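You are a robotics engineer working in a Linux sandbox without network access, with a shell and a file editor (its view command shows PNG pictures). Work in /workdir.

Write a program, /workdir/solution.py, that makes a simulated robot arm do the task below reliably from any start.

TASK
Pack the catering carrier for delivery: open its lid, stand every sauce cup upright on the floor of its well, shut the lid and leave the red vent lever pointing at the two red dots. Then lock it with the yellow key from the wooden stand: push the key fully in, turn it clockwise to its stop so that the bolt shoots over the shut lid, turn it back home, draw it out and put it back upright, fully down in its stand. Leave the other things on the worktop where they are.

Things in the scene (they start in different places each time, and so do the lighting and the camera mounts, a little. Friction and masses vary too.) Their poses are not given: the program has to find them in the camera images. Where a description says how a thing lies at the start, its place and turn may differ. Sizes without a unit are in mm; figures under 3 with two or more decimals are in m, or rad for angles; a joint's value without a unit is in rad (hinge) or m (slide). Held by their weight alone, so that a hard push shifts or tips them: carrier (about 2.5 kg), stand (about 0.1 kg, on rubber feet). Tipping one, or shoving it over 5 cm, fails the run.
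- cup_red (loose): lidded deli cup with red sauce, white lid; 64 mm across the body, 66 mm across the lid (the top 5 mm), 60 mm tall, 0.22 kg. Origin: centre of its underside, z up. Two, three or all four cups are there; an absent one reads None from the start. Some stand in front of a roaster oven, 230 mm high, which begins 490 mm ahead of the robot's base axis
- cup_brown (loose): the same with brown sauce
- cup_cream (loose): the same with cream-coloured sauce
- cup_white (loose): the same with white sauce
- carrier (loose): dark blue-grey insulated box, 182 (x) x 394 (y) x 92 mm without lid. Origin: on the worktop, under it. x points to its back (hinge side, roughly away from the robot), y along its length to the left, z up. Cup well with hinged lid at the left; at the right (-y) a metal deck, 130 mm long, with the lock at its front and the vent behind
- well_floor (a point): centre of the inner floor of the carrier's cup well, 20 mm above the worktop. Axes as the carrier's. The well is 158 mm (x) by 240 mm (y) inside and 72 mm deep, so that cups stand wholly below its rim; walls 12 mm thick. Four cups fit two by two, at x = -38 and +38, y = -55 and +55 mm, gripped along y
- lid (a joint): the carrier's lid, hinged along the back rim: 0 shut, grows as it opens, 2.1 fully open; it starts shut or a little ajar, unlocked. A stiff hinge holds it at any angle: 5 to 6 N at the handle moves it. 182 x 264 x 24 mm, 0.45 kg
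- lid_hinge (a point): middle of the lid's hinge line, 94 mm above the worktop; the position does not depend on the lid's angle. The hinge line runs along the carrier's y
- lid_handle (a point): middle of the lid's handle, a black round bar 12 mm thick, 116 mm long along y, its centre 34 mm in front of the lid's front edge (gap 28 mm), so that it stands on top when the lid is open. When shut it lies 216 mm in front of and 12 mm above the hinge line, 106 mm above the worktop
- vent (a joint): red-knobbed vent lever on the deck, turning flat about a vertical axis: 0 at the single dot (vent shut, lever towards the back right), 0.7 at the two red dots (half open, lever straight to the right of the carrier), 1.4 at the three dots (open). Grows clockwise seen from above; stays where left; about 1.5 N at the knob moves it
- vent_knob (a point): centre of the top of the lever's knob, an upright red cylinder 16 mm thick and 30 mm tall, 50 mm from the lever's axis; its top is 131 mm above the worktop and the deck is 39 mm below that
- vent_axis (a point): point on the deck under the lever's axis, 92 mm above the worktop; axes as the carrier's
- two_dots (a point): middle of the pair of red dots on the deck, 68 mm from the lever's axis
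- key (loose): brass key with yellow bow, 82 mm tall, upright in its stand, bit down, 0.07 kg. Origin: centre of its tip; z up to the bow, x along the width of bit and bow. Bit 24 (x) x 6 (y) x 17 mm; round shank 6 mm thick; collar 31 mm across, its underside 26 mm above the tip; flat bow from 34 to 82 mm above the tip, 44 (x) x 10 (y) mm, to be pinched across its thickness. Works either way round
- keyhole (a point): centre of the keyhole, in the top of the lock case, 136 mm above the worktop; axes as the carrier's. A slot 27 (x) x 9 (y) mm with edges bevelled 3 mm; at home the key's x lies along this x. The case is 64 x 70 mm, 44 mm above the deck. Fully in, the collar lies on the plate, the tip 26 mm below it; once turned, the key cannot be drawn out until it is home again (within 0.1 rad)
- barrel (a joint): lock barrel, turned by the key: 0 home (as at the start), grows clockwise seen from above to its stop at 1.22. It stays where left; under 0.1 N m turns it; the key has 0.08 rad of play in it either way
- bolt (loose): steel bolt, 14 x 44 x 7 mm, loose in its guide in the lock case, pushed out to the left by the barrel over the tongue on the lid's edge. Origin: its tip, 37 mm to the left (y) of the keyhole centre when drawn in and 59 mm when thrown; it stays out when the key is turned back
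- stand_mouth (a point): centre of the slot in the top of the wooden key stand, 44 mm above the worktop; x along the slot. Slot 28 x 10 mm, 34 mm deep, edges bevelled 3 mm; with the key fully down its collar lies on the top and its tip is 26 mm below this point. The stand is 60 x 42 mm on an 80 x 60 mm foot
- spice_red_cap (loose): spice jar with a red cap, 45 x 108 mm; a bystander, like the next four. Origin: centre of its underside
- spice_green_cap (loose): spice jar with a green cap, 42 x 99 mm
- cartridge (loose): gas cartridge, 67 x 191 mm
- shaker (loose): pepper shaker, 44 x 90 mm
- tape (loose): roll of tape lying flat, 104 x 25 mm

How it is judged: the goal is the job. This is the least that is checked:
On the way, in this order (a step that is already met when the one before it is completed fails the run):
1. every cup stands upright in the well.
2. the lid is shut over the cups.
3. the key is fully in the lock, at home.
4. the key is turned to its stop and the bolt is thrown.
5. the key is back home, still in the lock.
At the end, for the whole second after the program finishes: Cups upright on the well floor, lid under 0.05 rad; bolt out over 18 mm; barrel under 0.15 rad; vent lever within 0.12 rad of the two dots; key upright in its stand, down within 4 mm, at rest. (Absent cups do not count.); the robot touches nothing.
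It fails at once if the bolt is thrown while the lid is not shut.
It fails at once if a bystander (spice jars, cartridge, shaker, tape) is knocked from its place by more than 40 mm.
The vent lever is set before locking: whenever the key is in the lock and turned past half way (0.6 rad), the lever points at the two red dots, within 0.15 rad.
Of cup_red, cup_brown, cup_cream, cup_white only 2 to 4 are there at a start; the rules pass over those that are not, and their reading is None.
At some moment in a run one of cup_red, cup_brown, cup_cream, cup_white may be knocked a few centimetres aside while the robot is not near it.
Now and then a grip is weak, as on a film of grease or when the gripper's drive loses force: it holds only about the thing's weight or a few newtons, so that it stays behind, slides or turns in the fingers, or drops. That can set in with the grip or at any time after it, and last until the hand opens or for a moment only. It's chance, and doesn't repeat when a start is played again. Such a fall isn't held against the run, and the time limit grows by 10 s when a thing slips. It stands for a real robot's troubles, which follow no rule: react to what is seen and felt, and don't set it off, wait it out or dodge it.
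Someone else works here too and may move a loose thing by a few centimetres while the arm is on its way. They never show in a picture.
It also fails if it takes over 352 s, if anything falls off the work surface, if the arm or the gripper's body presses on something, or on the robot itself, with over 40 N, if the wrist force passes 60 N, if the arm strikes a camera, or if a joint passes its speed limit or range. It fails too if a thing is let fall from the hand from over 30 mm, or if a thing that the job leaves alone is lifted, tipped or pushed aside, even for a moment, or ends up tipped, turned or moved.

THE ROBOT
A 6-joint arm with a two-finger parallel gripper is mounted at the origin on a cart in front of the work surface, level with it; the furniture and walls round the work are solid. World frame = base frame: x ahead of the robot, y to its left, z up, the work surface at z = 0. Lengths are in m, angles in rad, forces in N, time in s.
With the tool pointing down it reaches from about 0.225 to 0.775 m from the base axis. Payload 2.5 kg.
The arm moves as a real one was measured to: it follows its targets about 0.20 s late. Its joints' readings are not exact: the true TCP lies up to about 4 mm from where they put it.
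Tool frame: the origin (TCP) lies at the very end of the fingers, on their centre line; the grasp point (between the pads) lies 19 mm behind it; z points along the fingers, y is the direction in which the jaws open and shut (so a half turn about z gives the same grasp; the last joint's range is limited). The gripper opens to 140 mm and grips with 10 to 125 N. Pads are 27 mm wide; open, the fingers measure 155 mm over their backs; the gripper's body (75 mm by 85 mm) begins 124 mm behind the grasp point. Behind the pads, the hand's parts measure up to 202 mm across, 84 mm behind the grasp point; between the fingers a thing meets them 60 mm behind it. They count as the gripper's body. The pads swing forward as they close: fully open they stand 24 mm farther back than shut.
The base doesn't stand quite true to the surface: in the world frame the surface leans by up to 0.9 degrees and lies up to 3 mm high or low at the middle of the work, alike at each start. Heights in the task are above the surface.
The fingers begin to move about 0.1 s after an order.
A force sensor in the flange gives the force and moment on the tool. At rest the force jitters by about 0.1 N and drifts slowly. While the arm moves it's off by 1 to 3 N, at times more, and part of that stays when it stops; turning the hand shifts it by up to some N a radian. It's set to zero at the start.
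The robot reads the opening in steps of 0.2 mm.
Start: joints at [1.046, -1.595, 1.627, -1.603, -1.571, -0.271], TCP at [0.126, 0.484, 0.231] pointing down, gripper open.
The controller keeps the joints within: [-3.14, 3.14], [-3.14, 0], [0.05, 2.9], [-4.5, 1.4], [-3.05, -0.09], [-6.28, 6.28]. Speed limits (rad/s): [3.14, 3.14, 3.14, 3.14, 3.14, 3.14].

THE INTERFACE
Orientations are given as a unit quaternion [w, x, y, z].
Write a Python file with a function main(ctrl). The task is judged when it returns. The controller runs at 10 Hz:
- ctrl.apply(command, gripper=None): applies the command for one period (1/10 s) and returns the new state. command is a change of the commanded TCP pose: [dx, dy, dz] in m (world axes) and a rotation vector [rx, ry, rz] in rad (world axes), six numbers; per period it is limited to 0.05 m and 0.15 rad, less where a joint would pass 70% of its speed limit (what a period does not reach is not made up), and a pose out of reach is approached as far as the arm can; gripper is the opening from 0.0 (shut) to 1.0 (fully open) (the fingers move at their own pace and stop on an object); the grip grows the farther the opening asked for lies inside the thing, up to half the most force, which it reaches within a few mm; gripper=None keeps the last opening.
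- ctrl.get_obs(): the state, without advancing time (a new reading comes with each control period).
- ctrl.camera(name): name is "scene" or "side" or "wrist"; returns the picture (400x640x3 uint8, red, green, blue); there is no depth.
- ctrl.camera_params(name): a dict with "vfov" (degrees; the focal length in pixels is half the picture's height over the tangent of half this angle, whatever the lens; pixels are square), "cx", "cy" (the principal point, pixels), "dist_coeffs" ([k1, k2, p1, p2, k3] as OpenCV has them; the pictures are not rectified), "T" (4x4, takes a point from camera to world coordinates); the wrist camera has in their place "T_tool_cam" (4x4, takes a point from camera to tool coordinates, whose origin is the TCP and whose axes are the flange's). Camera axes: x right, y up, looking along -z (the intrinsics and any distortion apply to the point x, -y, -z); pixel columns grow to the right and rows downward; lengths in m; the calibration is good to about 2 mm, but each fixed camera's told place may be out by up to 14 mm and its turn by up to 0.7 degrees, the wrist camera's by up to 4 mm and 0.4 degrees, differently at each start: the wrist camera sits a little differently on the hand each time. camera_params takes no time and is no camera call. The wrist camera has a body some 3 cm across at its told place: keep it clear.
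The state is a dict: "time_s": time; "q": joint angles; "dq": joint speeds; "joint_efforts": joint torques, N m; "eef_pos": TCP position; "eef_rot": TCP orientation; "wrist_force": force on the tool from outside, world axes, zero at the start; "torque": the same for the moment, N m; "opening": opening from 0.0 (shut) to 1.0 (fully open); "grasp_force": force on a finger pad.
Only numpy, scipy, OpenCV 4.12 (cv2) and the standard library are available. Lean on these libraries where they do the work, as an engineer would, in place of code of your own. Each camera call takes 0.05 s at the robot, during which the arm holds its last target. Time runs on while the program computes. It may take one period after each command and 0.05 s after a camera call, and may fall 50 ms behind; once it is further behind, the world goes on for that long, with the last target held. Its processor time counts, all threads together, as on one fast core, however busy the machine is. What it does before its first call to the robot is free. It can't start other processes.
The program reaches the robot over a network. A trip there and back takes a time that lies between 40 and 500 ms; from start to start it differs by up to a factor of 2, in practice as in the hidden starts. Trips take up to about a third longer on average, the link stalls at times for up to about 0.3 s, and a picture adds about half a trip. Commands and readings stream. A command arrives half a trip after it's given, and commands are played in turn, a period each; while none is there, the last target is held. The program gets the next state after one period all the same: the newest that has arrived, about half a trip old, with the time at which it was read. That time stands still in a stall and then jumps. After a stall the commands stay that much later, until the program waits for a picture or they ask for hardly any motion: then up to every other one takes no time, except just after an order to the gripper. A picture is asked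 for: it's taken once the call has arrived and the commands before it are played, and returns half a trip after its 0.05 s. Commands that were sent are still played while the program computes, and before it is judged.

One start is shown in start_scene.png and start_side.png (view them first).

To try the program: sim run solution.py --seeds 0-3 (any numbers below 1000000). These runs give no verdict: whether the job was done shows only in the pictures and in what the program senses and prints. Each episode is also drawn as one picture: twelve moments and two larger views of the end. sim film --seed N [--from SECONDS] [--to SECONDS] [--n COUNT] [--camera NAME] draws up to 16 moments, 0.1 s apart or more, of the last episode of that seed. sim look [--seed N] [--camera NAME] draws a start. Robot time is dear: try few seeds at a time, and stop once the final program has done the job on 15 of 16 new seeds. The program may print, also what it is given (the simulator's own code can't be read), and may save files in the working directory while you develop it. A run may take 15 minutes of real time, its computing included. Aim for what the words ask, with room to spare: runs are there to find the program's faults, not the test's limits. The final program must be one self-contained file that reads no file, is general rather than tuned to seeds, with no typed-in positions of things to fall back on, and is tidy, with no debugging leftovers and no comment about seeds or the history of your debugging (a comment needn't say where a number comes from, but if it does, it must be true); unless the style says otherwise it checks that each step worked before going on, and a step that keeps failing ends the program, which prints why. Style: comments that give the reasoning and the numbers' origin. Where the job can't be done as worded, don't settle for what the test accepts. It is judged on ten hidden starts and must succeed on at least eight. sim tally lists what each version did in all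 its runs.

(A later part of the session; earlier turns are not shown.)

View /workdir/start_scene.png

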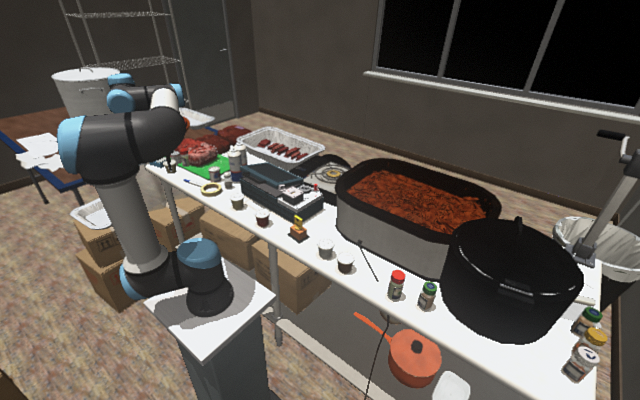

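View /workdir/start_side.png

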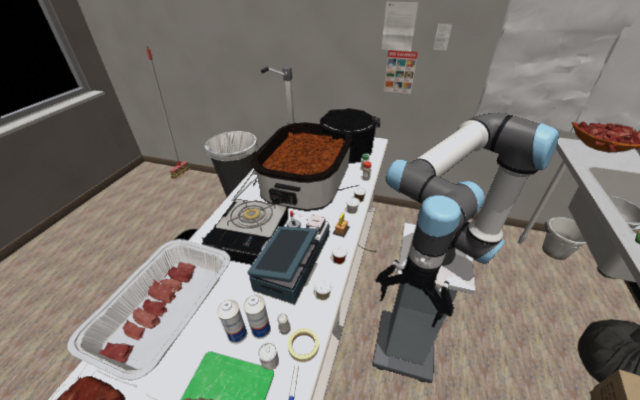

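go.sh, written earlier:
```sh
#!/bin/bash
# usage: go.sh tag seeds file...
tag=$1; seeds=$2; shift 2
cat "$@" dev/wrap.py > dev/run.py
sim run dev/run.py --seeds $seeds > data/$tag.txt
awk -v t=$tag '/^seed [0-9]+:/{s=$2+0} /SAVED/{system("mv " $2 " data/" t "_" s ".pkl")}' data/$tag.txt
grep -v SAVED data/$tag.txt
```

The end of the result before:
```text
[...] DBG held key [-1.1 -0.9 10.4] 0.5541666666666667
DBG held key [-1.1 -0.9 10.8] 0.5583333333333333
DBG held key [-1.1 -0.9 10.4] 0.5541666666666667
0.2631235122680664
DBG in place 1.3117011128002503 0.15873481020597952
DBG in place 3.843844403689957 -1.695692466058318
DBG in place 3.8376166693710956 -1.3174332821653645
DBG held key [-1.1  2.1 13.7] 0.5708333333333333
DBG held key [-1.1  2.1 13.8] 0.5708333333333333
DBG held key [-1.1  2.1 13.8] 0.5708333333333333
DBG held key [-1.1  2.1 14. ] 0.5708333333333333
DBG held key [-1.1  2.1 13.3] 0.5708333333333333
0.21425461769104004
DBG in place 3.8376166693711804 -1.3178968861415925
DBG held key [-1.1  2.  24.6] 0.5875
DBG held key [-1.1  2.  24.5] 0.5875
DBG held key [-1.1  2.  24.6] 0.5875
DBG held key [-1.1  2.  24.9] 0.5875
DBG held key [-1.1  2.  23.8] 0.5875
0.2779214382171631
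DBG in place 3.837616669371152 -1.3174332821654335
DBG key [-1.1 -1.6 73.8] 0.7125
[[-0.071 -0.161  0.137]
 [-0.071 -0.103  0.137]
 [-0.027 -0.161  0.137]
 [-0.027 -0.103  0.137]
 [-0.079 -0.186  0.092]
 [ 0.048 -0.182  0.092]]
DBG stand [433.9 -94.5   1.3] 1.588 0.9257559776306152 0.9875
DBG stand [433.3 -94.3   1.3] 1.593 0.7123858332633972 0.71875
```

```bash
cd /workdir; cat > dev/ed.py <<'E'
s=open('solution.py').read()
def between(a,b,new):
    global s
    i=s.index(a);j=s.index(b,i);s=s[:i]+new+s[j:]
def rep(a,b):
    global s
    assert s.count(a)==1,(s.count(a),a);s=s.replace(a,b)
def save(): open('solution.py','w').write(s)
E
PYTHONPATH=dev python3 - <<'E'
from ed import *
rep("    KEY_JAWS = 30 * MM\n","    KEY_JAWS = 30 * MM\n    KEY_HOVER = KEY_DEPTH + 25 * MM\n")
rep("box(162, 244, 72, 72)  # the bright lining, its upper edge included","box(164, 246, 72, 72)  # inside the black gasket")
rep("share > 0.3 and np.hypot(*v) < 3 * MM","share > 0.35 and np.hypot(*v) < 5 * MM")
rep("within 2 px (1 to 2 mm)","within 3 px (2 to 3 mm)")
rep("off[end])) < 2 ","off[end])) < 3 ")
rep("score.max() > 2.0","score.max() > 1.8")
save()
E
dev/go.sh c 1-3 solution.py | grep -v -e 'DBG cup' -e 'DBG carrier moved'
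```

```text
seed 1: ran (37.76 s, 0.9 s of it while the program computed)
  peaks (forces smoothed over 0.04 s; joint_speed as a share of its limit): {'wrist_N': 11.87, 'joint_speed': 0.48}
  printed:
    DBG calib [  1.    3.6  -0.1   1.8   2.   -6.   -0.6  -0.4   2.4   0.9  -8.7 -12.8
      -5.3] 0.19889510959600312
      13.1 s  carrier found, camera calibrated
    DBG lid 0.005 2.78 1.69 1.63
    DBG lid 0.005 2.14 1.45 0.94
    DBG grip 0.009727272727272727 0.010547 22.667801678180695
    DBG lid 1.890 3.41 2.41 1.77
      29.8 s  lid at 1.89 rad
    DBG stand [434.6 -43.5   1.1] 1.508 0.899086058139801 0.35625
      36.3 s  giving up: the key stand is not in sight
seed 2: ran (189.28 s, 1.45 s of it while the program computed)
  peaks (forces smoothed over 0.04 s; joint_speed as a share of its limit): {'wrist_N': 30.05, 'joint_speed': 0.48}; upsets: ['cup_red was moved 19 mm at 17.5 s', 'cup_cream knocked at 55.1 s']
  printed:
    DBG calib [  1.9   0.7  -0.3   1.5   5.5   1.1  -3.   -2.   -1.8   1.5  -1.2 -12.1
       3. ] 0.1746590823004722
      12.9 s  carrier found, camera calibrated
    DBG lid 0.085 3.46 2.26 1.65
    DBG lid 0.080 2.63 1.73 1.12
    DBG grip 0.009727272727272727 0.010547 22.328087389469147
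    DBG lid 1.880 4.17 3.15 1.83
      29.8 s  lid at 1.88 rad
    DBG stand [ 4.384e+02 -9.200e+00  3.000e-01] 1.386 0.854361355304718 0.99375
    DBG grasp (np.float64(3.5342917352885173), 0) 0.014214601836602551
    DBG grip 0.06354545454545454 0.06407800000000001 17.218632395379245
    DBG well [-0.6 -0.1] 0.6125
    DBG placed 0.0007652263269272985
      55.4 s  cups in the well: 1
    DBG grasp (np.float64(3.141592653589793), 0) 0.015
    DBG grip 0.06354545454545454 0.064277 21.519025673624128
    DBG well [-1.4  0.1] 0.6875
    DBG placed 2.1906367806565075e-05
      74.5 s  cups in the well: 2
    DBG grasp (np.float64(3.141592653589793), 0) 0.015
    DBG grip 0.06354545454545454 0.064277 20.172821029118495
    DBG well [-1.3 -0.2] 0.5125
    DBG placed -0.001948002886974838
      96.1 s  cups in the well: 3
    DBG stand [ 4.383e+02 -9.100e+00  3.000e-01] 1.386 0.8558741807937622 0.9875
    DBG lid 1.875 4.10 3.04 1.81
    DBG lid 1.900 3.58 2.25 1.95
    DBG grip 0.009727272727272727 0.010547 21.023105084896088
    DBG lid 0.005 3.41 2.32 1.60
     120.2 s  lid at 0.00 rad
    DBG vent 0.17393271090981008 0.825
    DBG grip 0.014636363636363637 0.015124 11.515252590179443
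    DBG vent 0.6853026751529937 0.6375
     131.2 s  vent at 0.69 rad
    DBG stand [ 4.384e+02 -9.000e+00  3.000e-01] 1.386 0.9209827780723572 0.99375
    DBG key [-0.1  0.8 28.3] 0.85
    DBG grip 0.007727272727272727 0.009154 37.607749700546265
    DBG in place 1.220555739458919 0.6283598728220554
    DBG in place 1.2248035813801348 0.6283598728221522
    DBG lock [-0.07499434 -0.17761494 -0.0005241 ]
    DBG inserted [-0.07706958 -0.02030919 -0.25402437] [ 0.15722486 -0.34074103  0.36237113 -0.02950718 -0.12667394  0.02333423]
    DBG in place 1.224798858525397 0.6283598728220725
     152.3 s  key in the lock
    DBG turned 0.7200000000000001 0.5709526854645138 0.36068825283623573 0.0
    DBG key [-0.6 -0.6 24.6] 0.85
    DBG grip 0.007727272727272727 0.009154 37.35186159610748
    DBG turned 1.4200000000000006 1.3743810840620192 0.30067456923631847 0.0
     171.9 s  bolt thrown, key back home
    DBG in place -0.7181014751239748 2.391790687543472
    DBG in place -0.7185639082860552 2.393162388789286
    DBG stand [ 4.376e+02 -9.800e+00  3.000e-01] 1.386 0.7177174091339111 0.79375
    DBG inserted [ 0.00368755 -0.063969    0.59331551] [ 0.11338067 -0.31302707  0.48552821 -0.07694525 -0.03519496  0.0170646 ]
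    DBG in place -0.7185639082860517 2.3931623887893427
    DBG key [ 1.3 -0.3 22.6] 0.7625
     187.8 s  key back in its stand
     187.8 s  done
seed 3: ran (174.79 s, 1.27 s of it while the program computed)
  peaks (forces smoothed over 0.04 s; joint_speed as a share of its limit): {'wrist_N': 21.54, 'joint_speed': 0.48}; upsets: ['cup_red was moved 25 mm at 32.8 s', 'cup_white knocked at 34.5 s']
  printed:
    DBG calib [ -0.8   0.    2.4   1.1  -1.1  -4.9  -5.2   1.   -0.2   0.8  -7.6 -11.9
      -3.4] 0.16238446372378607
      12.2 s  carrier found, camera calibrated
    DBG lid 0.090 3.08 2.29 1.74
    DBG lid 0.085 2.69 1.84 1.09
    DBG grip 0.009727272727272727 0.010547 22.05041527748108
    DBG lid 1.900 3.78 3.18 1.76
      28.2 s  lid at 1.90 rad
    DBG stand [428.9  -1.1   0.9] 1.347 0.887589156627655 0.99375
    DBG grasp (np.float64(3.141592653589793), 0) 0.015
    DBG grip 0.06354545454545454 0.064277 21.494244724143527
    DBG well [-1.   2.3] 0.45
    DBG placed 0.00038772706632834303
      53.2 s  cups in the well: 1
    DBG stand [429.   -1.4   0.9] 1.351 0.7788938283920288 0.85625
    DBG grasp (np.float64(3.141592653589793), 0) 0.015
    DBG grip 0.06354545454545454 0.064476 23.727534004719928
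    DBG well [-1.   0.7] 0.525
    DBG placed 0.0002521106417081795
      73.3 s  cups in the well: 2
    DBG grasp (np.float64(3.141592653589793), 0) 0.015
    DBG grip 0.06354545454545454 0.064277 20.26936059964669
    DBG well [-0.8  0.4] 0.4625
    DBG placed -0.000628549812924234
      94.5 s  cups in the well: 3
    DBG stand [429.   -1.1   0.9] 1.347 0.8918620347976685 0.99375
    DBG lid 1.895 3.81 3.14 1.75
    DBG lid 1.895 3.77 2.29 1.75
    DBG grip 0.009727272727272727 0.010547 21.96437269449234
    DBG lid 0.015 3.40 2.47 1.79
     117.6 s  lid at 0.01 rad
    DBG vent 0.28446363902788224 0.5
    DBG grip 0.014636363636363637 0.015124 11.43326997756958
    DBG vent 0.6863136277421351 0.6625
     128.2 s  vent at 0.69 rad
    DBG stand [429.   -1.1   0.9] 1.347 0.9285004734992981 0.9875
    DBG key [-0.   0.9 33.1] 0.7875
    DBG grip 0.007727272727272727 0.009154 37.21926748752594
    DBG in place 0.9212464448880837 1.4278403512333049
    DBG in place 0.9212464448880269 0.876884678698478
    DBG lock [-0.07036641 -0.21786756  0.00076675]
    DBG inserted [-0.11530269  0.02204396  0.34352794] [ 0.11135708 -0.36937653  0.84582177 -0.01620455 -0.17411236 -0.01732719]
    DBG in place 0.9425041912631482 1.4278403512333502
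     147.9 s  key in the lock
    DBG turned 1.4000000000000006 1.3516803324109428 0.29157474721332827 0.0
     157.4 s  bolt thrown, key back home
    DBG in place 0.92124644488797 0.8642676495103971
    DBG in place 0.9212464448880553 1.4278403512334248
    DBG stand [427.8  -1.4   0.9] 1.342 0.7193827033042908 0.74375
    DBG inserted [-0.034816   -0.17735527  0.06059429] [ 0.65069089 -0.3118287   1.98708371 -0.24558765 -0.11547811  0.03270747]
    DBG in place 0.9393423780695779 1.427840351233227
    DBG key [-0.  -0.2 30.2] 0.75
     173.4 s  key back in its stand
     173.4 s  done
seed 1 drawn, picture: /workdir/pics/film_14_1.png
seed 2 drawn, picture: /workdir/pics/film_14_2.png
seed 3 drawn, picture: /workdir/pics/film_14_3.png
3 run
```

```bash
cd /workdir; python3 dev/show.py c_1 3 10 16 32 34 36; python3 dev/lg.py c_2 151 172 3; cat > dev/pk.py <<'E'
import sys,pickle,numpy as np
from scipy.ndimage import median_filter
for t in sys.argv[1:]:
    L=pickle.load(open('data/%s.pkl'%t,'rb'))['log'];F=np.array([l[2]['wrist_force'] for l in L]);T=[l[2]['time_s'] for l in L]
    D=F-median_filter(F,(41,1));n=np.linalg.norm(D,axis=1);o=[]
    for k in range(5):
        i=n.argmax();o.append('%.1f:%s'%(T[i],np.round(D[i]).astype(int)));n[max(0,i-20):i+20]=0
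    print(t,*o)
E
python3 dev/pk.py c_2 c_3; python3 dev/lg.py c_2 90 93
```

View /workdir/data/m.png

View /workdir/pics/film_14_2.png

```text
151.3 cz 149.6 | 522.2 100.6 151.2 3.067 | -1.7 2.8 -0.5 | 0.02 0.62 0.02 | 7.7 9.2 37.5
151.6 cz 150.6 | 522.6 100.6 150.5 3.067 | -2.7 3.0 5.9 | -0.05 0.35 0.02 | 7.7 9.2 38.3
151.8 cz 150.6 | 522.9 100.6 150.5 3.067 | -0.9 2.8 6.4 | -0.12 -0.30 0.04 | 7.7 9.2 38.3
152.5 cz 150.6 | 522.2 100.7 150.7 3.067 | -1.4 2.9 -0.1 | -0.01 0.51 0.02 | 7.7 9.2 37.6
152.8 cz 150.6 | 522.2 100.7 150.7 3.065 | -1.7 2.8 -0.1 | 0.01 0.52 0.03 | 7.7 9.2 37.6
153.1 cz 150.6 | 522.1 100.1 150.6 2.966 | -1.6 2.8 -0.1 | 0.06 0.54 0.07 | 7.7 9.2 37.5
153.4 cz 150.6 | 521.9 99.4 150.6 2.847 | -1.2 2.4 -0.2 | 0.11 0.57 0.07 | 7.7 9.2 37.5
153.7 cz 150.6 | 521.7 98.8 150.6 2.730 | -1.0 2.8 -0.3 | 0.18 0.59 0.06 | 7.7 9.2 37.5
154.0 cz 150.6 | 521.4 98.3 150.5 2.610 | -0.3 2.6 -1.7 | 0.25 0.59 0.08 | 7.7 9.2 37.4
154.3 cz 150.6 | 520.9 97.7 150.4 2.494 | -0.6 1.8 -1.3 | 0.21 0.71 0.41 | 7.7 9.2 37.6
154.6 cz 150.6 | 520.6 97.2 150.5 2.380 | -0.7 2.3 -0.7 | 0.34 0.73 0.00 | 7.7 9.2 37.5
154.9 cz 150.6 | 520.8 97.4 150.5 2.413 | -0.4 3.1 -0.9 | 0.41 0.48 0.04 | 7.7 9.2 37.5
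155.2 cz 150.6 | 521.2 98.0 150.5 2.550 | -1.2 2.2 -0.8 | 0.17 0.63 -0.02 | 7.7 9.2 37.5
155.5 cz 150.6 | 521.7 98.9 150.5 2.740 | -0.6 3.0 -0.2 | 0.18 0.53 -0.03 | 7.7 9.2 37.6
155.8 cz 150.6 | 522.1 99.8 150.6 2.921 | -0.8 2.5 0.1 | 0.10 0.46 -0.03 | 7.7 9.2 37.6
156.1 cz 150.6 | 522.3 100.7 150.7 3.087 | -2.0 3.4 1.3 | 0.06 0.43 -0.01 | 7.7 9.2 37.6
156.4 cz 150.6 | 522.3 101.1 150.7 3.159 | -1.5 3.3 0.8 | 0.01 0.51 -0.01 | 7.7 9.2 37.7
156.7 cz 150.6 | 522.3 101.2 150.7 3.167 | -1.7 3.0 0.7 | -0.06 0.51 -0.03 | 7.7 9.2 37.7
157.0 cz 150.6 | 522.3 101.2 150.7 3.159 | -1.7 3.3 0.4 | -0.02 0.48 0.04 | 7.7 9.2 37.7
157.3 cz 150.6 | 522.3 100.8 150.7 3.098 | -1.5 3.6 0.3 | -0.01 0.49 0.02 | 7.7 9.2 37.7
157.6 cz 150.6 | 522.3 100.7 150.7 3.070 | -1.1 2.8 0.3 | 0.02 0.52 0.02 | 7.7 9.2 37.6
157.9 cz 150.6 | 522.2 100.7 150.7 3.067 | -1.3 2.7 -0.1 | -0.00 0.57 0.01 | 30.0 11.3 0.0
158.2 cz 165.7 | 522.2 100.6 150.7 3.067 | -1.3 3.1 0.1 | 0.01 0.57 0.02 | 30.0 30.0 0.0
158.5 cz 205.9 | 522.1 100.7 161.2 3.067 | -1.4 2.3 -1.0 | 0.02 0.58 0.01 | 30.0 30.0 0.0
158.8 cz 211.0 | 522.0 100.7 197.3 3.067 | -1.9 2.8 0.3 | 0.01 0.54 0.02 | 30.0 30.0 0.0
159.1 cz 211.0 | 521.6 100.8 210.1 3.067 | -1.5 3.0 -0.1 | 0.00 0.57 0.02 | 30.0 30.0 0.0
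159.7 cz 208.7 | 521.5 100.8 211.0 3.067 | -1.5 2.8 -0.5 | 0.01 0.56 0.02 | 30.0 30.0 0.0
160.0 cz 194.8 | 521.6 100.8 209.2 3.068 | -1.1 3.2 0.3 | 0.00 0.57 0.02 | 30.0 30.0 0.0
160.3 cz 181.0 | 521.8 100.9 197.2 3.073 | -1.1 2.8 0.1 | 0.01 0.57 0.02 | 30.0 30.0 0.0
160.7 cz 167.1 | 522.2 101.0 183.4 3.079 | -1.8 3.0 0.2 | 0.01 0.56 0.02 | 30.0 30.0 0.0
160.9 cz 153.3 | 522.5 101.1 169.6 3.084 | -1.4 3.1 0.4 | 0.00 0.57 0.01 | 30.0 30.0 0.0
161.2 cz 151.0 | 522.8 101.3 156.6 3.090 | -1.8 2.9 0.1 | 0.01 0.57 0.03 | 30.0 30.0 0.0
161.5 cz 151.0 | 522.9 101.3 151.4 3.092 | -1.8 2.9 0.3 | -0.00 0.57 0.03 | 30.0 30.0 0.0
161.8 cz 151.0 | 522.9 101.3 151.0 3.092 | -1.6 3.0 0.5 | -0.00 0.56 0.02 | 7.7 30.0 0.0
162.1 cz 151.0 | 523.0 101.3 151.1 3.092 | -1.7 3.0 1.4 | -0.01 0.49 0.03 | 7.7 9.2 37.3
162.4 cz 151.0 | 523.0 101.3 151.1 3.092 | -1.7 3.0 1.2 | -0.02 0.49 0.02 | 7.7 9.2 37.4
162.8 cz 151.0 | 523.0 101.2 151.1 3.088 | -1.8 2.9 0.9 | 0.00 0.43 0.02 | 7.7 9.2 37.3
163.0 cz 151.0 | 522.9 100.7 151.1 3.011 | -1.4 2.5 0.6 | -0.30 0.51 -0.05 | 7.7 9.2 37.3
163.3 cz 151.0 | 522.7 100.0 151.0 2.910 | -1.4 1.1 1.1 | -0.66 0.70 -0.14 | 7.7 9.2 37.3
163.6 cz 151.0 | 522.5 99.3 151.0 2.795 | -2.1 0.9 1.1 | -0.73 0.76 -0.18 | 7.7 9.2 37.3
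163.9 cz 151.0 | 522.2 98.7 150.9 2.675 | -1.3 0.1 0.8 | -0.76 0.81 -0.21 | 7.7 9.2 37.3
164.2 cz 151.0 | 521.8 98.1 150.9 2.558 | -1.3 -0.4 -0.4 | -0.75 0.85 -0.22 | 7.7 9.2 37.2
164.6 cz 151.0 | 521.4 97.5 150.8 2.431 | -1.8 -0.8 -0.5 | -0.76 0.99 -0.26 | 7.7 9.2 37.2
164.8 cz 151.0 | 520.8 97.0 150.8 2.314 | -2.7 -0.8 -0.1 | -0.73 1.15 -0.28 | 7.7 9.2 37.2
165.2 cz 151.0 | 520.3 96.6 150.8 2.190 | -2.8 -1.3 0.5 | -0.69 1.31 -0.32 | 7.7 9.2 37.2
165.4 cz 150.9 | 519.6 96.3 150.8 2.070 | -3.0 -1.1 0.5 | -0.57 1.48 -0.35 | 7.7 9.2 37.2
165.8 cz 150.9 | 518.9 96.0 150.7 1.950 | -3.8 -0.7 0.9 | -0.41 1.56 -0.37 | 7.7 9.2 37.2
166.0 cz 150.9 | 518.5 95.9 150.8 1.854 | -3.4 -0.2 1.0 | -0.19 1.47 -0.33 | 7.7 9.2 37.3
166.3 cz 150.9 | 518.2 95.9 150.7 1.815 | -3.4 -0.7 0.1 | -0.15 1.39 -0.31 | 7.7 9.2 37.3
166.7 cz 150.9 | 518.0 95.9 150.8 1.784 | -3.2 -0.5 0.7 | -0.14 1.38 -0.31 | 7.7 9.2 37.3
166.9 cz 150.9 | 517.8 95.8 150.8 1.754 | -4.5 -0.9 0.9 | -0.24 1.79 -0.42 | 7.7 9.2 37.3
167.2 cz 150.9 | 517.6 95.8 150.7 1.724 | -5.1 -1.1 1.0 | -0.31 1.87 -0.20 | 7.7 9.2 37.4
167.6 cz 150.9 | 517.4 95.7 150.7 1.694 | -4.6 -1.4 1.0 | -0.34 1.82 0.12 | 7.7 9.2 38.5
167.8 cz 150.9 | 517.4 95.7 150.8 1.684 | -4.3 -2.0 1.3 | -0.41 1.74 0.16 | 7.7 9.2 39.0
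168.1 cz 151.0 | 518.1 95.9 150.7 1.782 | -2.4 -0.2 -0.3 | -0.02 1.06 -0.23 | 7.7 9.2 37.3
168.4 cz 151.0 | 519.0 96.1 150.7 1.955 | -3.6 -1.0 0.7 | -0.33 1.53 -0.44 | 7.7 9.2 37.4
168.7 cz 151.0 | 519.9 96.5 150.7 2.120 | -3.4 0.3 1.5 | -0.29 1.51 -0.43 | 7.7 9.2 37.4
169.0 cz 151.0 | 520.7 97.2 150.8 2.306 | -3.8 0.6 1.9 | -0.33 1.49 -0.40 | 7.7 9.2 37.6
169.3 cz 151.0 | 521.5 97.9 150.8 2.487 | -3.5 0.8 1.3 | -0.47 1.29 -0.34 | 7.7 9.2 37.6
169.7 cz 151.0 | 522.1 98.7 150.9 2.662 | -2.7 0.8 1.4 | -0.51 1.11 -0.29 | 7.7 9.2 37.7
169.9 cz 151.0 | 522.5 99.6 150.9 2.839 | -2.4 1.3 1.5 | -0.52 0.96 -0.24 | 7.7 9.2 37.7
170.2 cz 151.0 | 522.8 100.5 151.0 2.995 | -2.2 1.5 2.1 | -0.51 0.80 -0.19 | 7.7 9.2 37.8
170.6 cz 151.0 | 522.9 101.4 151.1 3.154 | -2.9 2.2 1.8 | -0.42 0.76 -0.13 | 7.7 9.2 37.7
170.8 cz 151.0 | 523.0 101.6 151.1 3.189 | -2.6 2.0 1.5 | -0.44 0.66 -0.32 | 7.7 9.2 37.7
171.1 cz 151.0 | 523.0 101.7 151.1 3.192 | -2.6 1.9 1.5 | -0.47 0.66 -0.34 | 7.7 9.2 37.7
171.4 cz 151.0 | 523.0 101.5 151.1 3.163 | -1.7 1.7 1.1 | -0.43 0.49 -0.10 | 7.7 9.2 37.6
171.7 cz 151.0 | 523.0 101.4 151.1 3.108 | -1.4 3.3 1.0 | -0.04 0.42 0.02 | 7.7 9.2 37.6
c_2 114.1:[-18  -2   9] 185.0:[-2  1 15] 151.8:[-2  0 11] 52.6:[-2  0 11] 71.6:[-2  0 10]
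c_3 170.6:[-4  2 20] 91.5:[-3 -1 13] 59.9:[-3  2 11] 110.4:[ 2  0 11] 70.4:[-2 -1 10]
90.0 cz 74.9 | 538.4 241.9 101.0 3.065 | -1.0 3.6 -1.2 | -0.02 -0.00 0.03 | 63.5 64.3 20.3
90.2 cz 68.1 | 538.5 241.9 93.7 3.065 | -0.8 3.0 -1.7 | -0.02 -0.01 0.02 | 63.5 64.3 20.3
90.2 cz 61.3 | 538.6 241.9 87.4 3.065 | -1.6 3.2 -1.7 | -0.02 -0.01 0.04 | 63.5 64.3 20.3
90.3 cz 56.1 | 538.6 241.9 80.6 3.065 | -1.7 2.8 -1.6 | -0.01 -0.01 0.03 | 63.5 64.3 20.3
90.5 cz 52.7 | 538.7 241.8 72.6 3.065 | -1.2 3.0 -2.1 | -0.04 -0.00 0.02 | 63.5 64.3 20.3
90.5 cz 51.0 | 538.8 241.8 67.0 3.065 | -0.9 3.1 -1.9 | -0.03 -0.00 0.03 | 63.5 64.3 20.3
90.7 cz 51.0 | 538.8 241.8 60.6 3.065 | -0.9 2.9 -2.3 | -0.02 -0.01 0.02 | 63.5 64.3 20.3
90.8 cz 51.0 | 538.8 241.8 55.8 3.065 | -1.3 2.8 -1.8 | -0.02 -0.01 0.03 | 63.5 64.3 20.3
90.9 cz 51.0 | 538.9 241.8 53.0 3.065 | -1.3 3.5 -1.8 | -0.01 -0.00 0.04 | 63.5 64.3 20.3
91.0 cz 51.0 | 538.9 241.8 51.7 3.065 | -1.3 3.3 -1.8 | -0.03 -0.01 0.03 | 63.5 64.3 20.3
91.1 cz 51.0 | 538.9 241.8 51.1 3.065 | -1.2 3.4 -1.6 | -0.02 0.00 0.02 | 63.5 64.3 20.3
91.2 cz 50.8 | 538.9 241.8 51.0 3.065 | -1.3 3.1 -1.7 | -0.03 -0.00 0.02 | 63.5 64.3 20.3
91.3 cz 50.3 | 538.9 241.8 50.9 3.065 | -1.2 3.1 -1.5 | -0.01 -0.01 0.03 | 63.5 64.3 20.3
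91.4 cz 49.9 | 538.9 241.8 50.8 3.065 | -1.3 3.0 -1.6 | -0.02 -0.00 0.03 | 63.5 64.3 20.3
91.5 cz 49.4 | 538.9 241.8 50.7 3.065 | -1.1 3.0 -1.7 | -0.02 -0.00 0.03 | 63.5 64.3 20.3
91.6 cz 48.9 | 538.9 241.8 50.4 3.065 | -1.0 3.2 -1.9 | -0.02 -0.01 0.03 | 63.5 64.3 20.3
91.7 cz 48.5 | 538.9 241.8 50.0 3.065 | -1.4 3.0 -1.7 | -0.03 -0.00 0.03 | 63.5 64.3 20.3
91.7 cz 48.0 | 538.9 241.8 49.6 3.065 | -1.2 3.0 -1.8 | -0.02 -0.01 0.03 | 63.5 64.3 20.3
91.8 cz 47.6 | 539.0 241.8 49.1 3.065 | -1.1 3.2 -1.9 | -0.02 0.01 0.03 | 63.5 64.3 20.3
92.0 cz 47.1 | 538.9 241.8 48.7 3.065 | -1.6 3.1 -1.7 | -0.03 -0.00 0.03 | 63.5 64.3 20.3
92.1 cz 46.6 | 539.0 241.8 48.2 3.065 | -1.3 3.3 -1.9 | -0.03 -0.01 0.03 | 63.5 64.3 20.3
92.2 cz 46.2 | 538.9 241.8 47.7 3.065 | -1.4 3.0 -1.8 | -0.02 -0.01 0.04 | 63.5 64.3 20.3
92.2 cz 45.7 | 539.0 241.7 47.3 3.065 | -1.4 2.8 -1.9 | -0.02 -0.00 0.03 | 63.5 64.3 20.3
92.3 cz 45.3 | 539.0 241.8 46.8 3.065 | -1.3 3.0 -2.0 | -0.03 -0.01 0.03 | 63.5 64.3 20.3
92.5 cz 45.0 | 538.9 241.8 46.3 3.065 | -1.1 3.0 -2.1 | -0.02 -0.01 0.02 | 63.5 64.3 20.3
92.6 cz 45.0 | 539.0 241.8 45.9 3.065 | -1.1 3.0 -1.8 | -0.03 -0.00 0.03 | 63.5 64.3 20.3
92.7 cz 45.0 | 539.0 241.7 45.4 3.065 | -1.0 3.3 -1.8 | -0.02 -0.01 0.03 | 63.5 64.3 20.3
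92.8 cz 45.0 | 539.0 241.8 45.1 3.065 | -1.0 3.2 -1.9 | -0.03 -0.00 0.02 | 63.5 64.3 20.3
92.8 cz 45.0 | 539.0 241.8 45.0 3.065 | -1.1 2.9 -0.7 | -0.07 0.00 0.03 | 78.0 64.3 20.3
93.0 cz 45.0 | 539.1 241.8 45.0 3.065 | -1.3 3.1 -0.3 | -0.07 0.03 0.03 | 78.0 64.3 20.4
```

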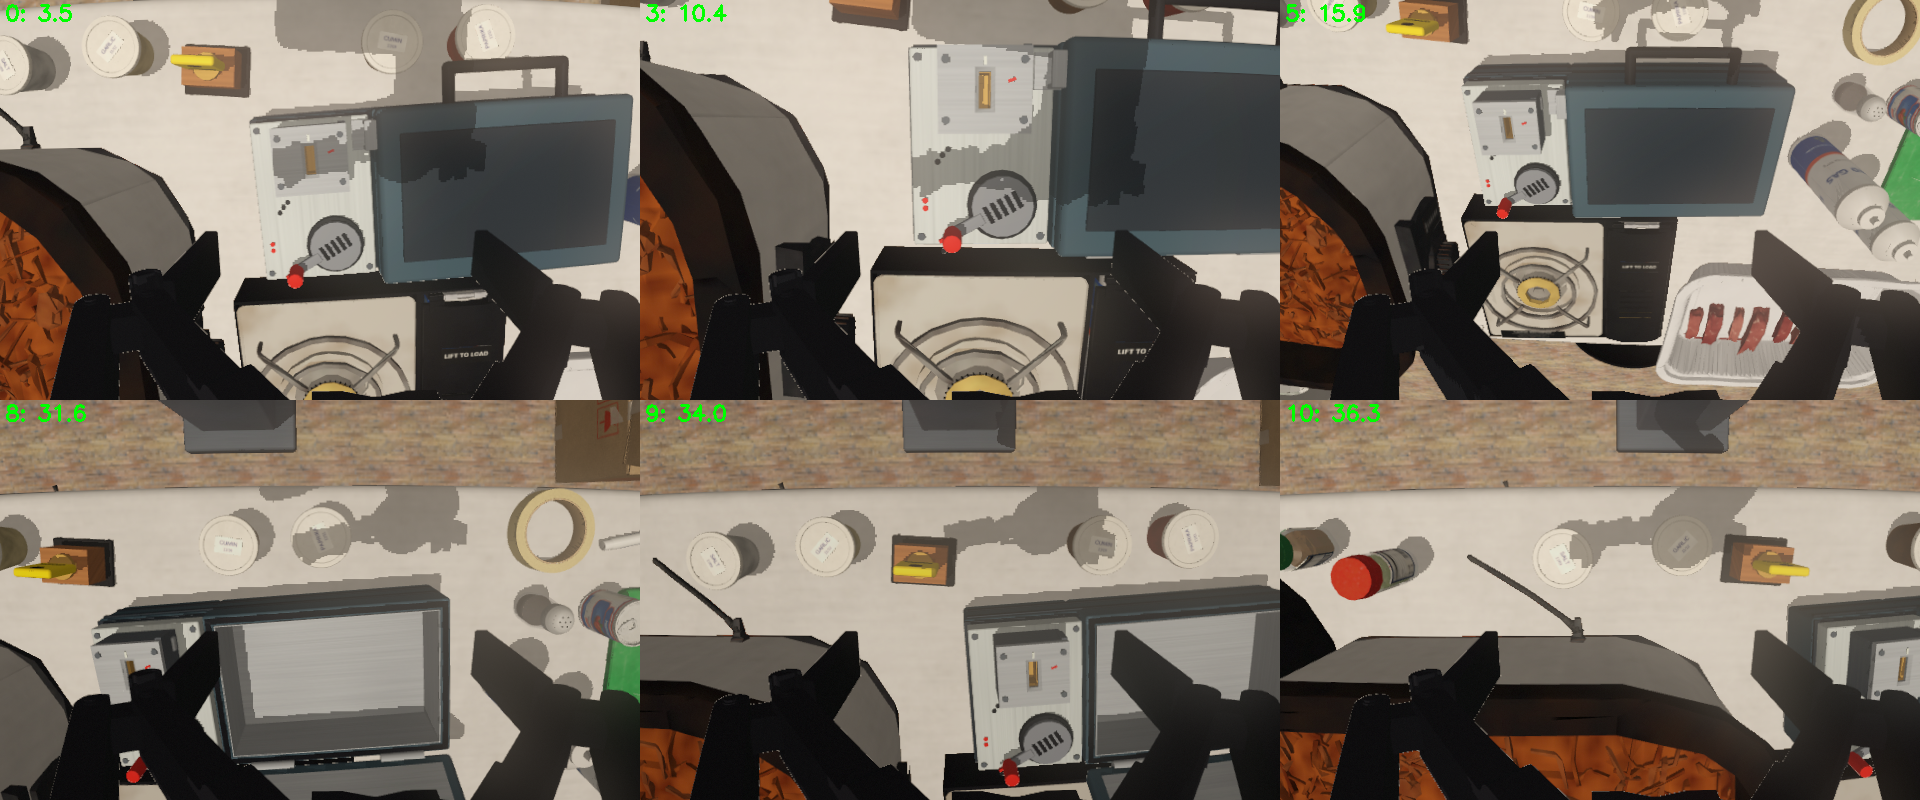

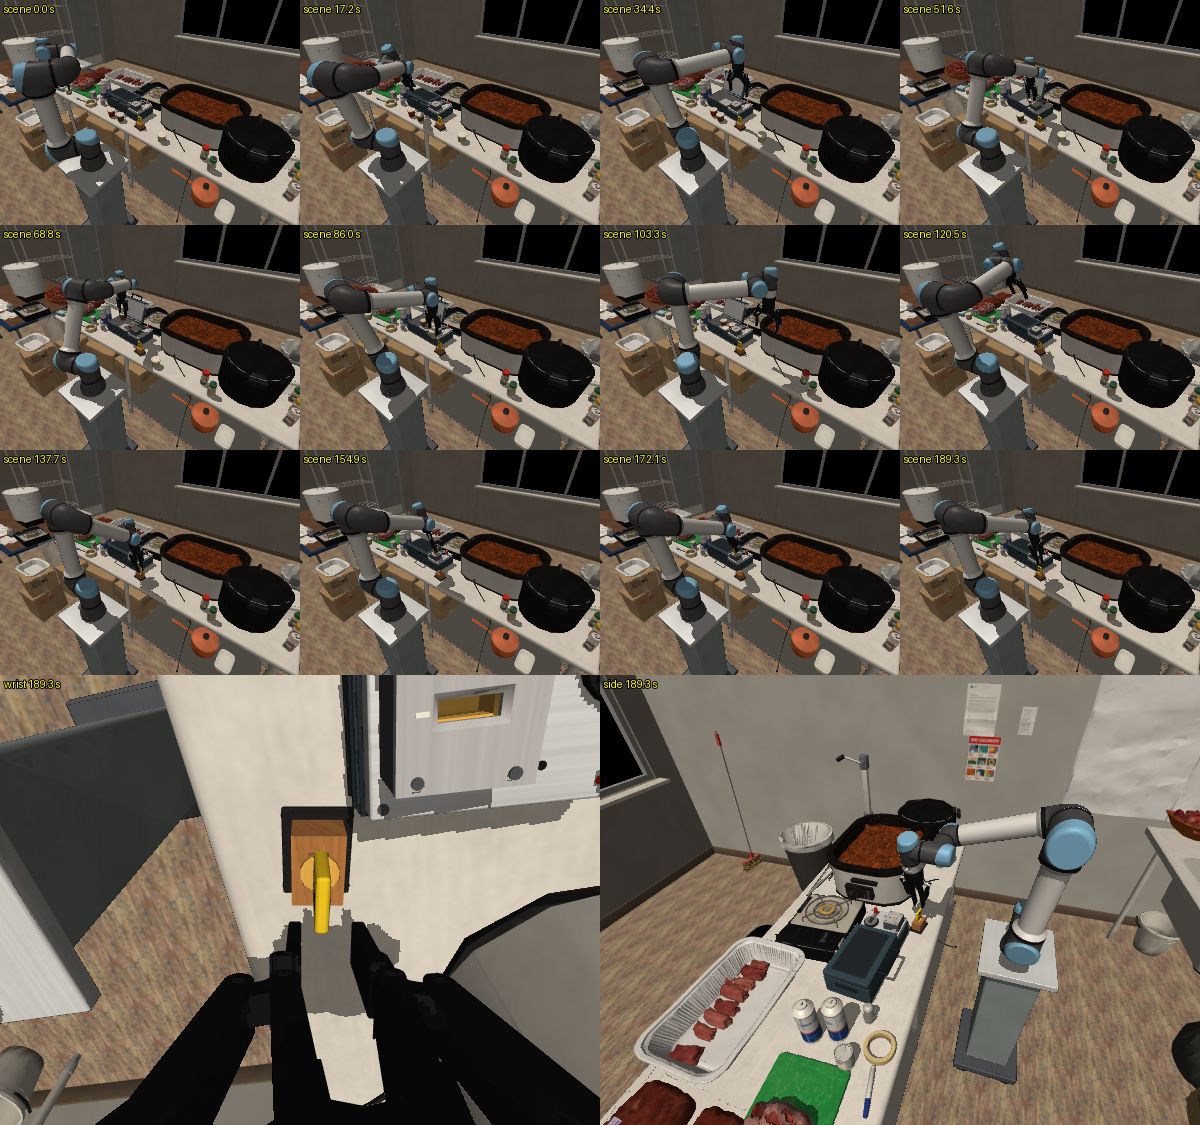

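```bash
cd /workdir; python3 dev/lg.py c_2 154 154.6; python3 dev/lg.py c_2 110.5 117.5 2; python3 dev/lg.py c_3 108 114.5 3; python3 dev/lg.py c_3 58.5 60.5 1
```

```text
154.0 cz 150.6 | 521.4 98.3 150.5 2.610 | -0.3 2.6 -1.7 | 0.25 0.59 0.08 | 7.7 9.2 37.4
154.1 cz 150.6 | 521.2 98.0 150.5 2.570 | -0.8 2.6 -1.1 | 0.23 0.63 0.18 | 7.7 9.2 37.4
154.2 cz 150.6 | 521.1 97.8 150.5 2.530 | -0.7 2.0 -1.0 | 0.21 0.67 0.28 | 7.7 9.2 37.5
154.3 cz 150.6 | 520.9 97.7 150.4 2.494 | -0.6 1.8 -1.3 | 0.21 0.71 0.41 | 7.7 9.2 37.6
154.4 cz 150.6 | 520.8 97.5 150.5 2.452 | -0.7 2.3 -1.2 | 0.34 0.67 0.04 | 7.7 9.2 37.5
154.5 cz 150.6 | 520.7 97.3 150.4 2.412 | -0.8 2.3 -1.7 | 0.37 0.68 0.03 | 7.7 9.2 37.5
110.5 cz 285.1 | 752.5 281.6 285.3 1.497 | -0.6 0.2 0.8 | 0.07 0.92 -0.00 | 32.0 32.0 0.0
110.7 cz 285.1 | 752.6 281.6 285.2 1.497 | -0.7 0.2 1.1 | 0.07 0.91 -0.01 | 9.7 32.0 0.0
110.9 cz 285.1 | 753.5 281.6 286.7 1.497 | 3.1 0.2 3.9 | -0.15 -0.56 0.06 | 9.7 10.7 18.5
111.1 cz 285.1 | 753.4 281.6 286.7 1.497 | 5.0 0.7 6.6 | 0.07 -1.65 0.26 | 9.7 10.5 21.0
111.3 cz 285.9 | 753.4 281.5 286.7 1.497 | 5.0 0.9 6.5 | 0.09 -1.65 0.25 | 9.7 10.5 21.0
111.5 cz 288.0 | 753.1 281.7 286.8 1.497 | 5.2 1.3 6.8 | 0.23 -1.80 0.34 | 9.7 10.5 21.0
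111.7 cz 291.0 | 750.3 281.9 287.9 1.497 | 6.5 1.9 6.0 | 0.27 -2.01 0.38 | 9.7 10.5 21.0
111.9 cz 294.1 | 743.0 282.4 290.4 1.497 | 6.9 1.8 7.1 | 0.24 -2.22 0.39 | 9.7 10.5 21.0
112.1 cz 296.7 | 732.9 283.2 293.5 1.497 | 6.7 1.6 9.1 | 0.23 -2.57 0.38 | 9.7 10.5 21.0
112.3 cz 298.0 | 718.3 284.3 297.1 1.497 | 6.4 1.2 11.1 | 0.13 -2.93 0.36 | 9.7 10.5 21.1
112.5 cz 297.3 | 702.6 285.5 299.9 1.496 | 6.3 1.9 14.6 | 0.05 -3.30 0.31 | 9.7 10.5 21.2
112.7 cz 293.9 | 682.0 287.1 301.8 1.496 | 4.6 0.7 19.1 | -0.13 -3.66 0.25 | 9.7 10.5 21.4
112.9 cz 287.6 | 658.8 288.8 300.9 1.496 | 1.6 -0.0 20.1 | -0.30 -2.95 0.11 | 9.7 10.5 21.7
113.1 cz 277.9 | 634.9 290.6 297.0 1.496 | 0.7 -0.3 22.4 | -0.58 -2.73 -0.06 | 9.7 10.5 22.0
113.3 cz 265.1 | 610.4 292.4 290.0 1.496 | -4.2 -1.0 23.7 | -0.88 -1.81 -0.25 | 9.7 10.5 22.8
113.5 cz 249.4 | 586.0 294.2 279.6 1.496 | -7.8 -2.8 23.3 | -1.20 -0.71 -0.48 | 9.7 10.5 23.2
113.7 cz 231.3 | 564.5 295.8 267.3 1.496 | -12.7 -3.4 25.4 | -1.56 0.35 -0.72 | 9.7 10.5 23.8
113.9 cz 211.6 | 540.8 297.5 249.5 1.497 | -16.7 -4.9 25.2 | -1.95 1.78 -1.01 | 9.7 10.5 24.3
114.1 cz 191.0 | 521.4 298.8 230.4 1.497 | -20.7 -6.0 22.1 | -2.14 3.17 -1.19 | 9.7 10.5 24.6
114.3 cz 170.4 | 504.8 300.0 209.6 1.497 | -21.5 -6.5 18.4 | -2.21 4.03 -1.27 | 9.7 10.5 24.6
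114.5 cz 150.7 | 491.5 300.9 188.4 1.497 | -16.8 -5.6 13.0 | -1.82 3.77 -1.05 | 9.7 10.5 24.3
114.7 cz 132.8 | 481.7 301.4 168.4 1.497 | -12.7 -4.7 7.6 | -1.56 2.99 -0.89 | 9.7 10.5 24.1
114.9 cz 117.3 | 474.1 301.9 148.0 1.497 | -7.9 -4.1 5.3 | -1.35 1.98 -0.73 | 9.7 10.5 23.9
115.1 cz 104.9 | 469.4 302.1 130.7 1.496 | -4.3 -3.7 4.0 | -1.30 1.37 -0.66 | 9.7 10.5 23.8
115.3 cz 96.2 | 466.6 302.2 116.4 1.496 | -2.4 -3.8 3.3 | -1.28 0.82 -0.62 | 9.7 10.5 23.9
115.5 cz 91.7 | 464.9 302.3 104.1 1.496 | -1.1 -3.9 3.3 | -1.22 0.66 -0.60 | 9.7 10.5 24.0
115.6 cz 91.1 | 464.4 302.3 99.3 1.496 | -1.1 -4.3 2.9 | -1.22 0.51 -0.59 | 9.7 10.5 24.0
115.9 cz 91.1 | 463.9 302.3 92.3 1.496 | -0.9 -3.3 2.6 | -1.06 0.45 -0.51 | 9.7 10.5 23.9
116.1 cz 91.1 | 463.8 302.4 91.5 1.496 | -1.0 -3.4 3.0 | -1.10 0.47 -0.53 | 9.7 10.5 24.0
116.3 cz 91.1 | 463.8 302.4 91.3 1.496 | -1.1 -3.5 3.2 | -1.11 0.48 -0.53 | 9.7 10.5 24.0
116.5 cz 91.1 | 463.8 302.4 91.3 1.496 | -1.2 -3.6 3.0 | -1.11 0.48 -0.53 | 9.7 10.5 24.0
116.7 cz 91.1 | 463.9 302.4 91.3 1.496 | -1.1 -3.4 3.0 | -1.11 0.49 -0.55 | 9.7 10.5 24.0
116.9 cz 91.1 | 463.9 302.3 91.3 1.496 | -1.3 -3.4 3.0 | -1.11 0.49 -0.54 | 32.0 10.5 24.0
117.1 cz 91.1 | 463.6 302.8 91.1 1.497 | -0.7 0.5 1.2 | 0.07 0.91 -0.01 | 32.0 31.6 0.0
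117.3 cz 107.4 | 463.6 302.8 91.1 1.497 | -0.7 0.3 1.5 | 0.06 0.92 -0.00 | 32.0 32.0 0.0
117.5 cz 129.2 | 461.3 302.9 94.8 1.497 | -0.3 0.9 -0.1 | 0.06 0.93 0.00 | 32.0 32.0 0.0
108.2 cz 282.4 | 734.3 294.5 282.6 1.581 | 0.5 0.3 1.0 | 0.00 0.55 0.07 | 9.7 10.5 22.0
108.5 cz 282.6 | 734.3 294.5 282.6 1.581 | 0.4 0.4 0.9 | 0.02 0.56 0.07 | 9.7 10.5 22.0
108.8 cz 285.5 | 733.3 294.5 283.0 1.581 | 3.1 1.3 -0.1 | 0.30 -0.06 0.24 | 9.7 10.5 21.8
109.1 cz 290.5 | 729.9 294.5 284.2 1.581 | 4.2 1.7 -0.4 | 0.36 -0.34 0.27 | 9.7 10.5 21.8
109.4 cz 295.1 | 717.6 294.5 288.4 1.581 | 4.3 1.7 -0.0 | 0.33 -0.63 0.28 | 9.7 10.5 21.8
109.7 cz 296.9 | 696.9 294.2 293.9 1.581 | 4.9 1.7 3.0 | 0.27 -1.17 0.25 | 9.7 10.5 21.7
110.0 cz 293.4 | 669.0 294.0 298.0 1.581 | 4.4 1.1 6.9 | 0.18 -1.65 0.20 | 9.7 10.5 21.8
110.3 cz 283.0 | 636.9 293.7 298.2 1.580 | 2.6 0.4 13.2 | -0.02 -2.20 0.09 | 9.7 10.5 22.0
110.6 cz 265.2 | 599.1 293.3 291.2 1.581 | 1.8 -0.8 13.6 | -0.28 -1.65 -0.06 | 9.7 10.5 22.2
110.9 cz 240.8 | 561.8 292.8 276.4 1.581 | -1.1 -1.2 11.3 | -0.47 -0.63 -0.16 | 9.7 10.5 22.7
111.2 cz 211.6 | 528.0 292.3 255.1 1.581 | -2.6 -1.0 8.4 | -0.57 0.03 -0.23 | 9.7 10.5 23.0
111.5 cz 180.4 | 498.0 291.8 227.4 1.581 | 0.8 -0.4 4.6 | -0.38 0.09 -0.13 | 9.7 10.5 23.1
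111.8 cz 150.2 | 474.1 291.3 196.0 1.581 | -0.1 -0.5 2.6 | -0.28 0.09 -0.07 | 9.7 10.5 23.2
112.1 cz 124.0 | 458.0 290.9 165.0 1.581 | -0.1 -0.9 2.4 | -0.20 0.10 -0.03 | 9.7 10.5 23.5
112.3 cz 104.0 | 449.9 290.6 142.6 1.581 | -0.1 0.1 2.6 | -0.11 0.13 0.00 | 9.7 10.5 23.6
112.7 cz 92.3 | 443.1 290.4 113.6 1.581 | -0.2 0.7 2.0 | -0.02 0.29 0.06 | 9.7 10.5 23.7
113.0 cz 90.0 | 441.1 290.2 98.2 1.581 | -0.6 0.7 2.1 | 0.03 0.26 0.09 | 9.7 10.5 23.8
113.3 cz 90.0 | 440.6 290.2 91.2 1.581 | -0.4 1.0 2.4 | 0.12 0.39 0.14 | 9.7 10.5 23.7
113.6 cz 90.0 | 440.5 290.2 90.4 1.581 | -0.2 0.9 2.2 | 0.13 0.36 0.14 | 9.7 10.5 23.7
113.9 cz 90.0 | 440.5 290.2 90.4 1.581 | -0.2 1.1 1.9 | 0.12 0.37 0.14 | 9.7 10.5 23.7
114.2 cz 90.0 | 440.5 290.2 90.4 1.581 | -0.3 1.3 2.2 | 0.13 0.36 0.13 | 32.0 10.5 23.7
58.5 cz 49.6 | 423.2 -159.0 63.6 3.142 | -2.6 -0.4 -0.2 | -0.00 0.05 0.01 | 84.0 84.0 0.0
58.5 cz 44.8 | 423.2 -159.0 61.6 3.142 | -2.6 -0.5 0.3 | -0.01 0.05 0.01 | 84.0 84.0 0.0
58.7 cz 40.0 | 423.0 -159.1 54.7 3.142 | -3.2 -0.6 -0.4 | -0.00 0.05 0.01 | 84.0 84.0 0.0
58.8 cz 35.2 | 423.0 -159.1 51.2 3.142 | -2.5 -0.2 -0.0 | -0.01 0.05 0.00 | 84.0 84.0 0.0
58.9 cz 30.4 | 423.0 -159.2 47.9 3.142 | -2.8 -0.8 0.2 | -0.01 0.05 0.01 | 84.0 84.0 0.0
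59.0 cz 28.0 | 422.9 -159.3 43.7 3.142 | -2.6 -0.5 -0.2 | -0.01 0.04 0.01 | 84.0 84.0 0.0
59.1 cz 28.0 | 422.8 -159.3 39.6 3.142 | -2.3 -0.3 0.1 | -0.01 0.04 0.01 | 84.0 84.0 0.0
59.2 cz 28.0 | 422.8 -159.4 34.6 3.142 | -2.5 -0.9 -0.2 | -0.01 0.04 0.00 | 84.0 84.0 0.0
59.3 cz 28.0 | 422.7 -159.5 31.1 3.142 | -2.8 -0.7 -0.4 | -0.00 0.06 0.01 | 84.0 84.0 0.0
59.4 cz 28.0 | 422.6 -159.4 29.2 3.142 | -2.9 -0.9 -0.1 | -0.02 0.04 0.00 | 84.0 84.0 0.0
59.5 cz 28.0 | 422.6 -159.4 28.4 3.142 | -2.7 -0.8 0.1 | -0.02 0.05 0.01 | 84.0 84.0 0.0
59.6 cz 28.0 | 422.6 -159.5 28.2 3.142 | -2.5 -0.6 0.2 | -0.01 0.05 0.01 | 84.0 84.0 0.0
59.7 cz 28.0 | 422.6 -159.4 28.1 3.142 | -2.8 -0.6 0.4 | -0.02 0.05 0.01 | 63.5 84.0 0.0
59.8 cz 28.0 | 422.6 -159.5 28.0 3.142 | -2.7 -0.4 0.3 | -0.01 0.04 0.01 | 63.5 84.0 0.0
59.9 cz 28.0 | 422.7 -159.4 28.1 3.142 | -5.3 1.3 11.0 | 0.70 0.83 0.02 | 63.5 64.7 18.2
60.0 cz 28.0 | 422.8 -159.5 28.2 3.142 | -3.4 0.0 4.8 | 0.28 0.27 0.03 | 63.5 64.5 23.7
60.1 cz 28.0 | 422.8 -159.6 28.3 3.142 | -3.3 -0.0 4.5 | 0.27 0.27 0.02 | 63.5 64.5 23.7
60.2 cz 31.5 | 422.8 -159.6 28.3 3.142 | -3.6 -0.1 4.8 | 0.28 0.26 0.01 | 63.5 64.5 23.7
60.3 cz 38.4 | 422.7 -159.5 28.3 3.142 | -2.4 -0.9 -0.0 | -0.01 -0.09 0.01 | 63.5 64.5 23.7
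60.4 cz 48.7 | 422.4 -159.3 29.5 3.142 | -3.1 -0.7 -3.0 | -0.02 0.04 0.02 | 63.5 64.3 23.8
```

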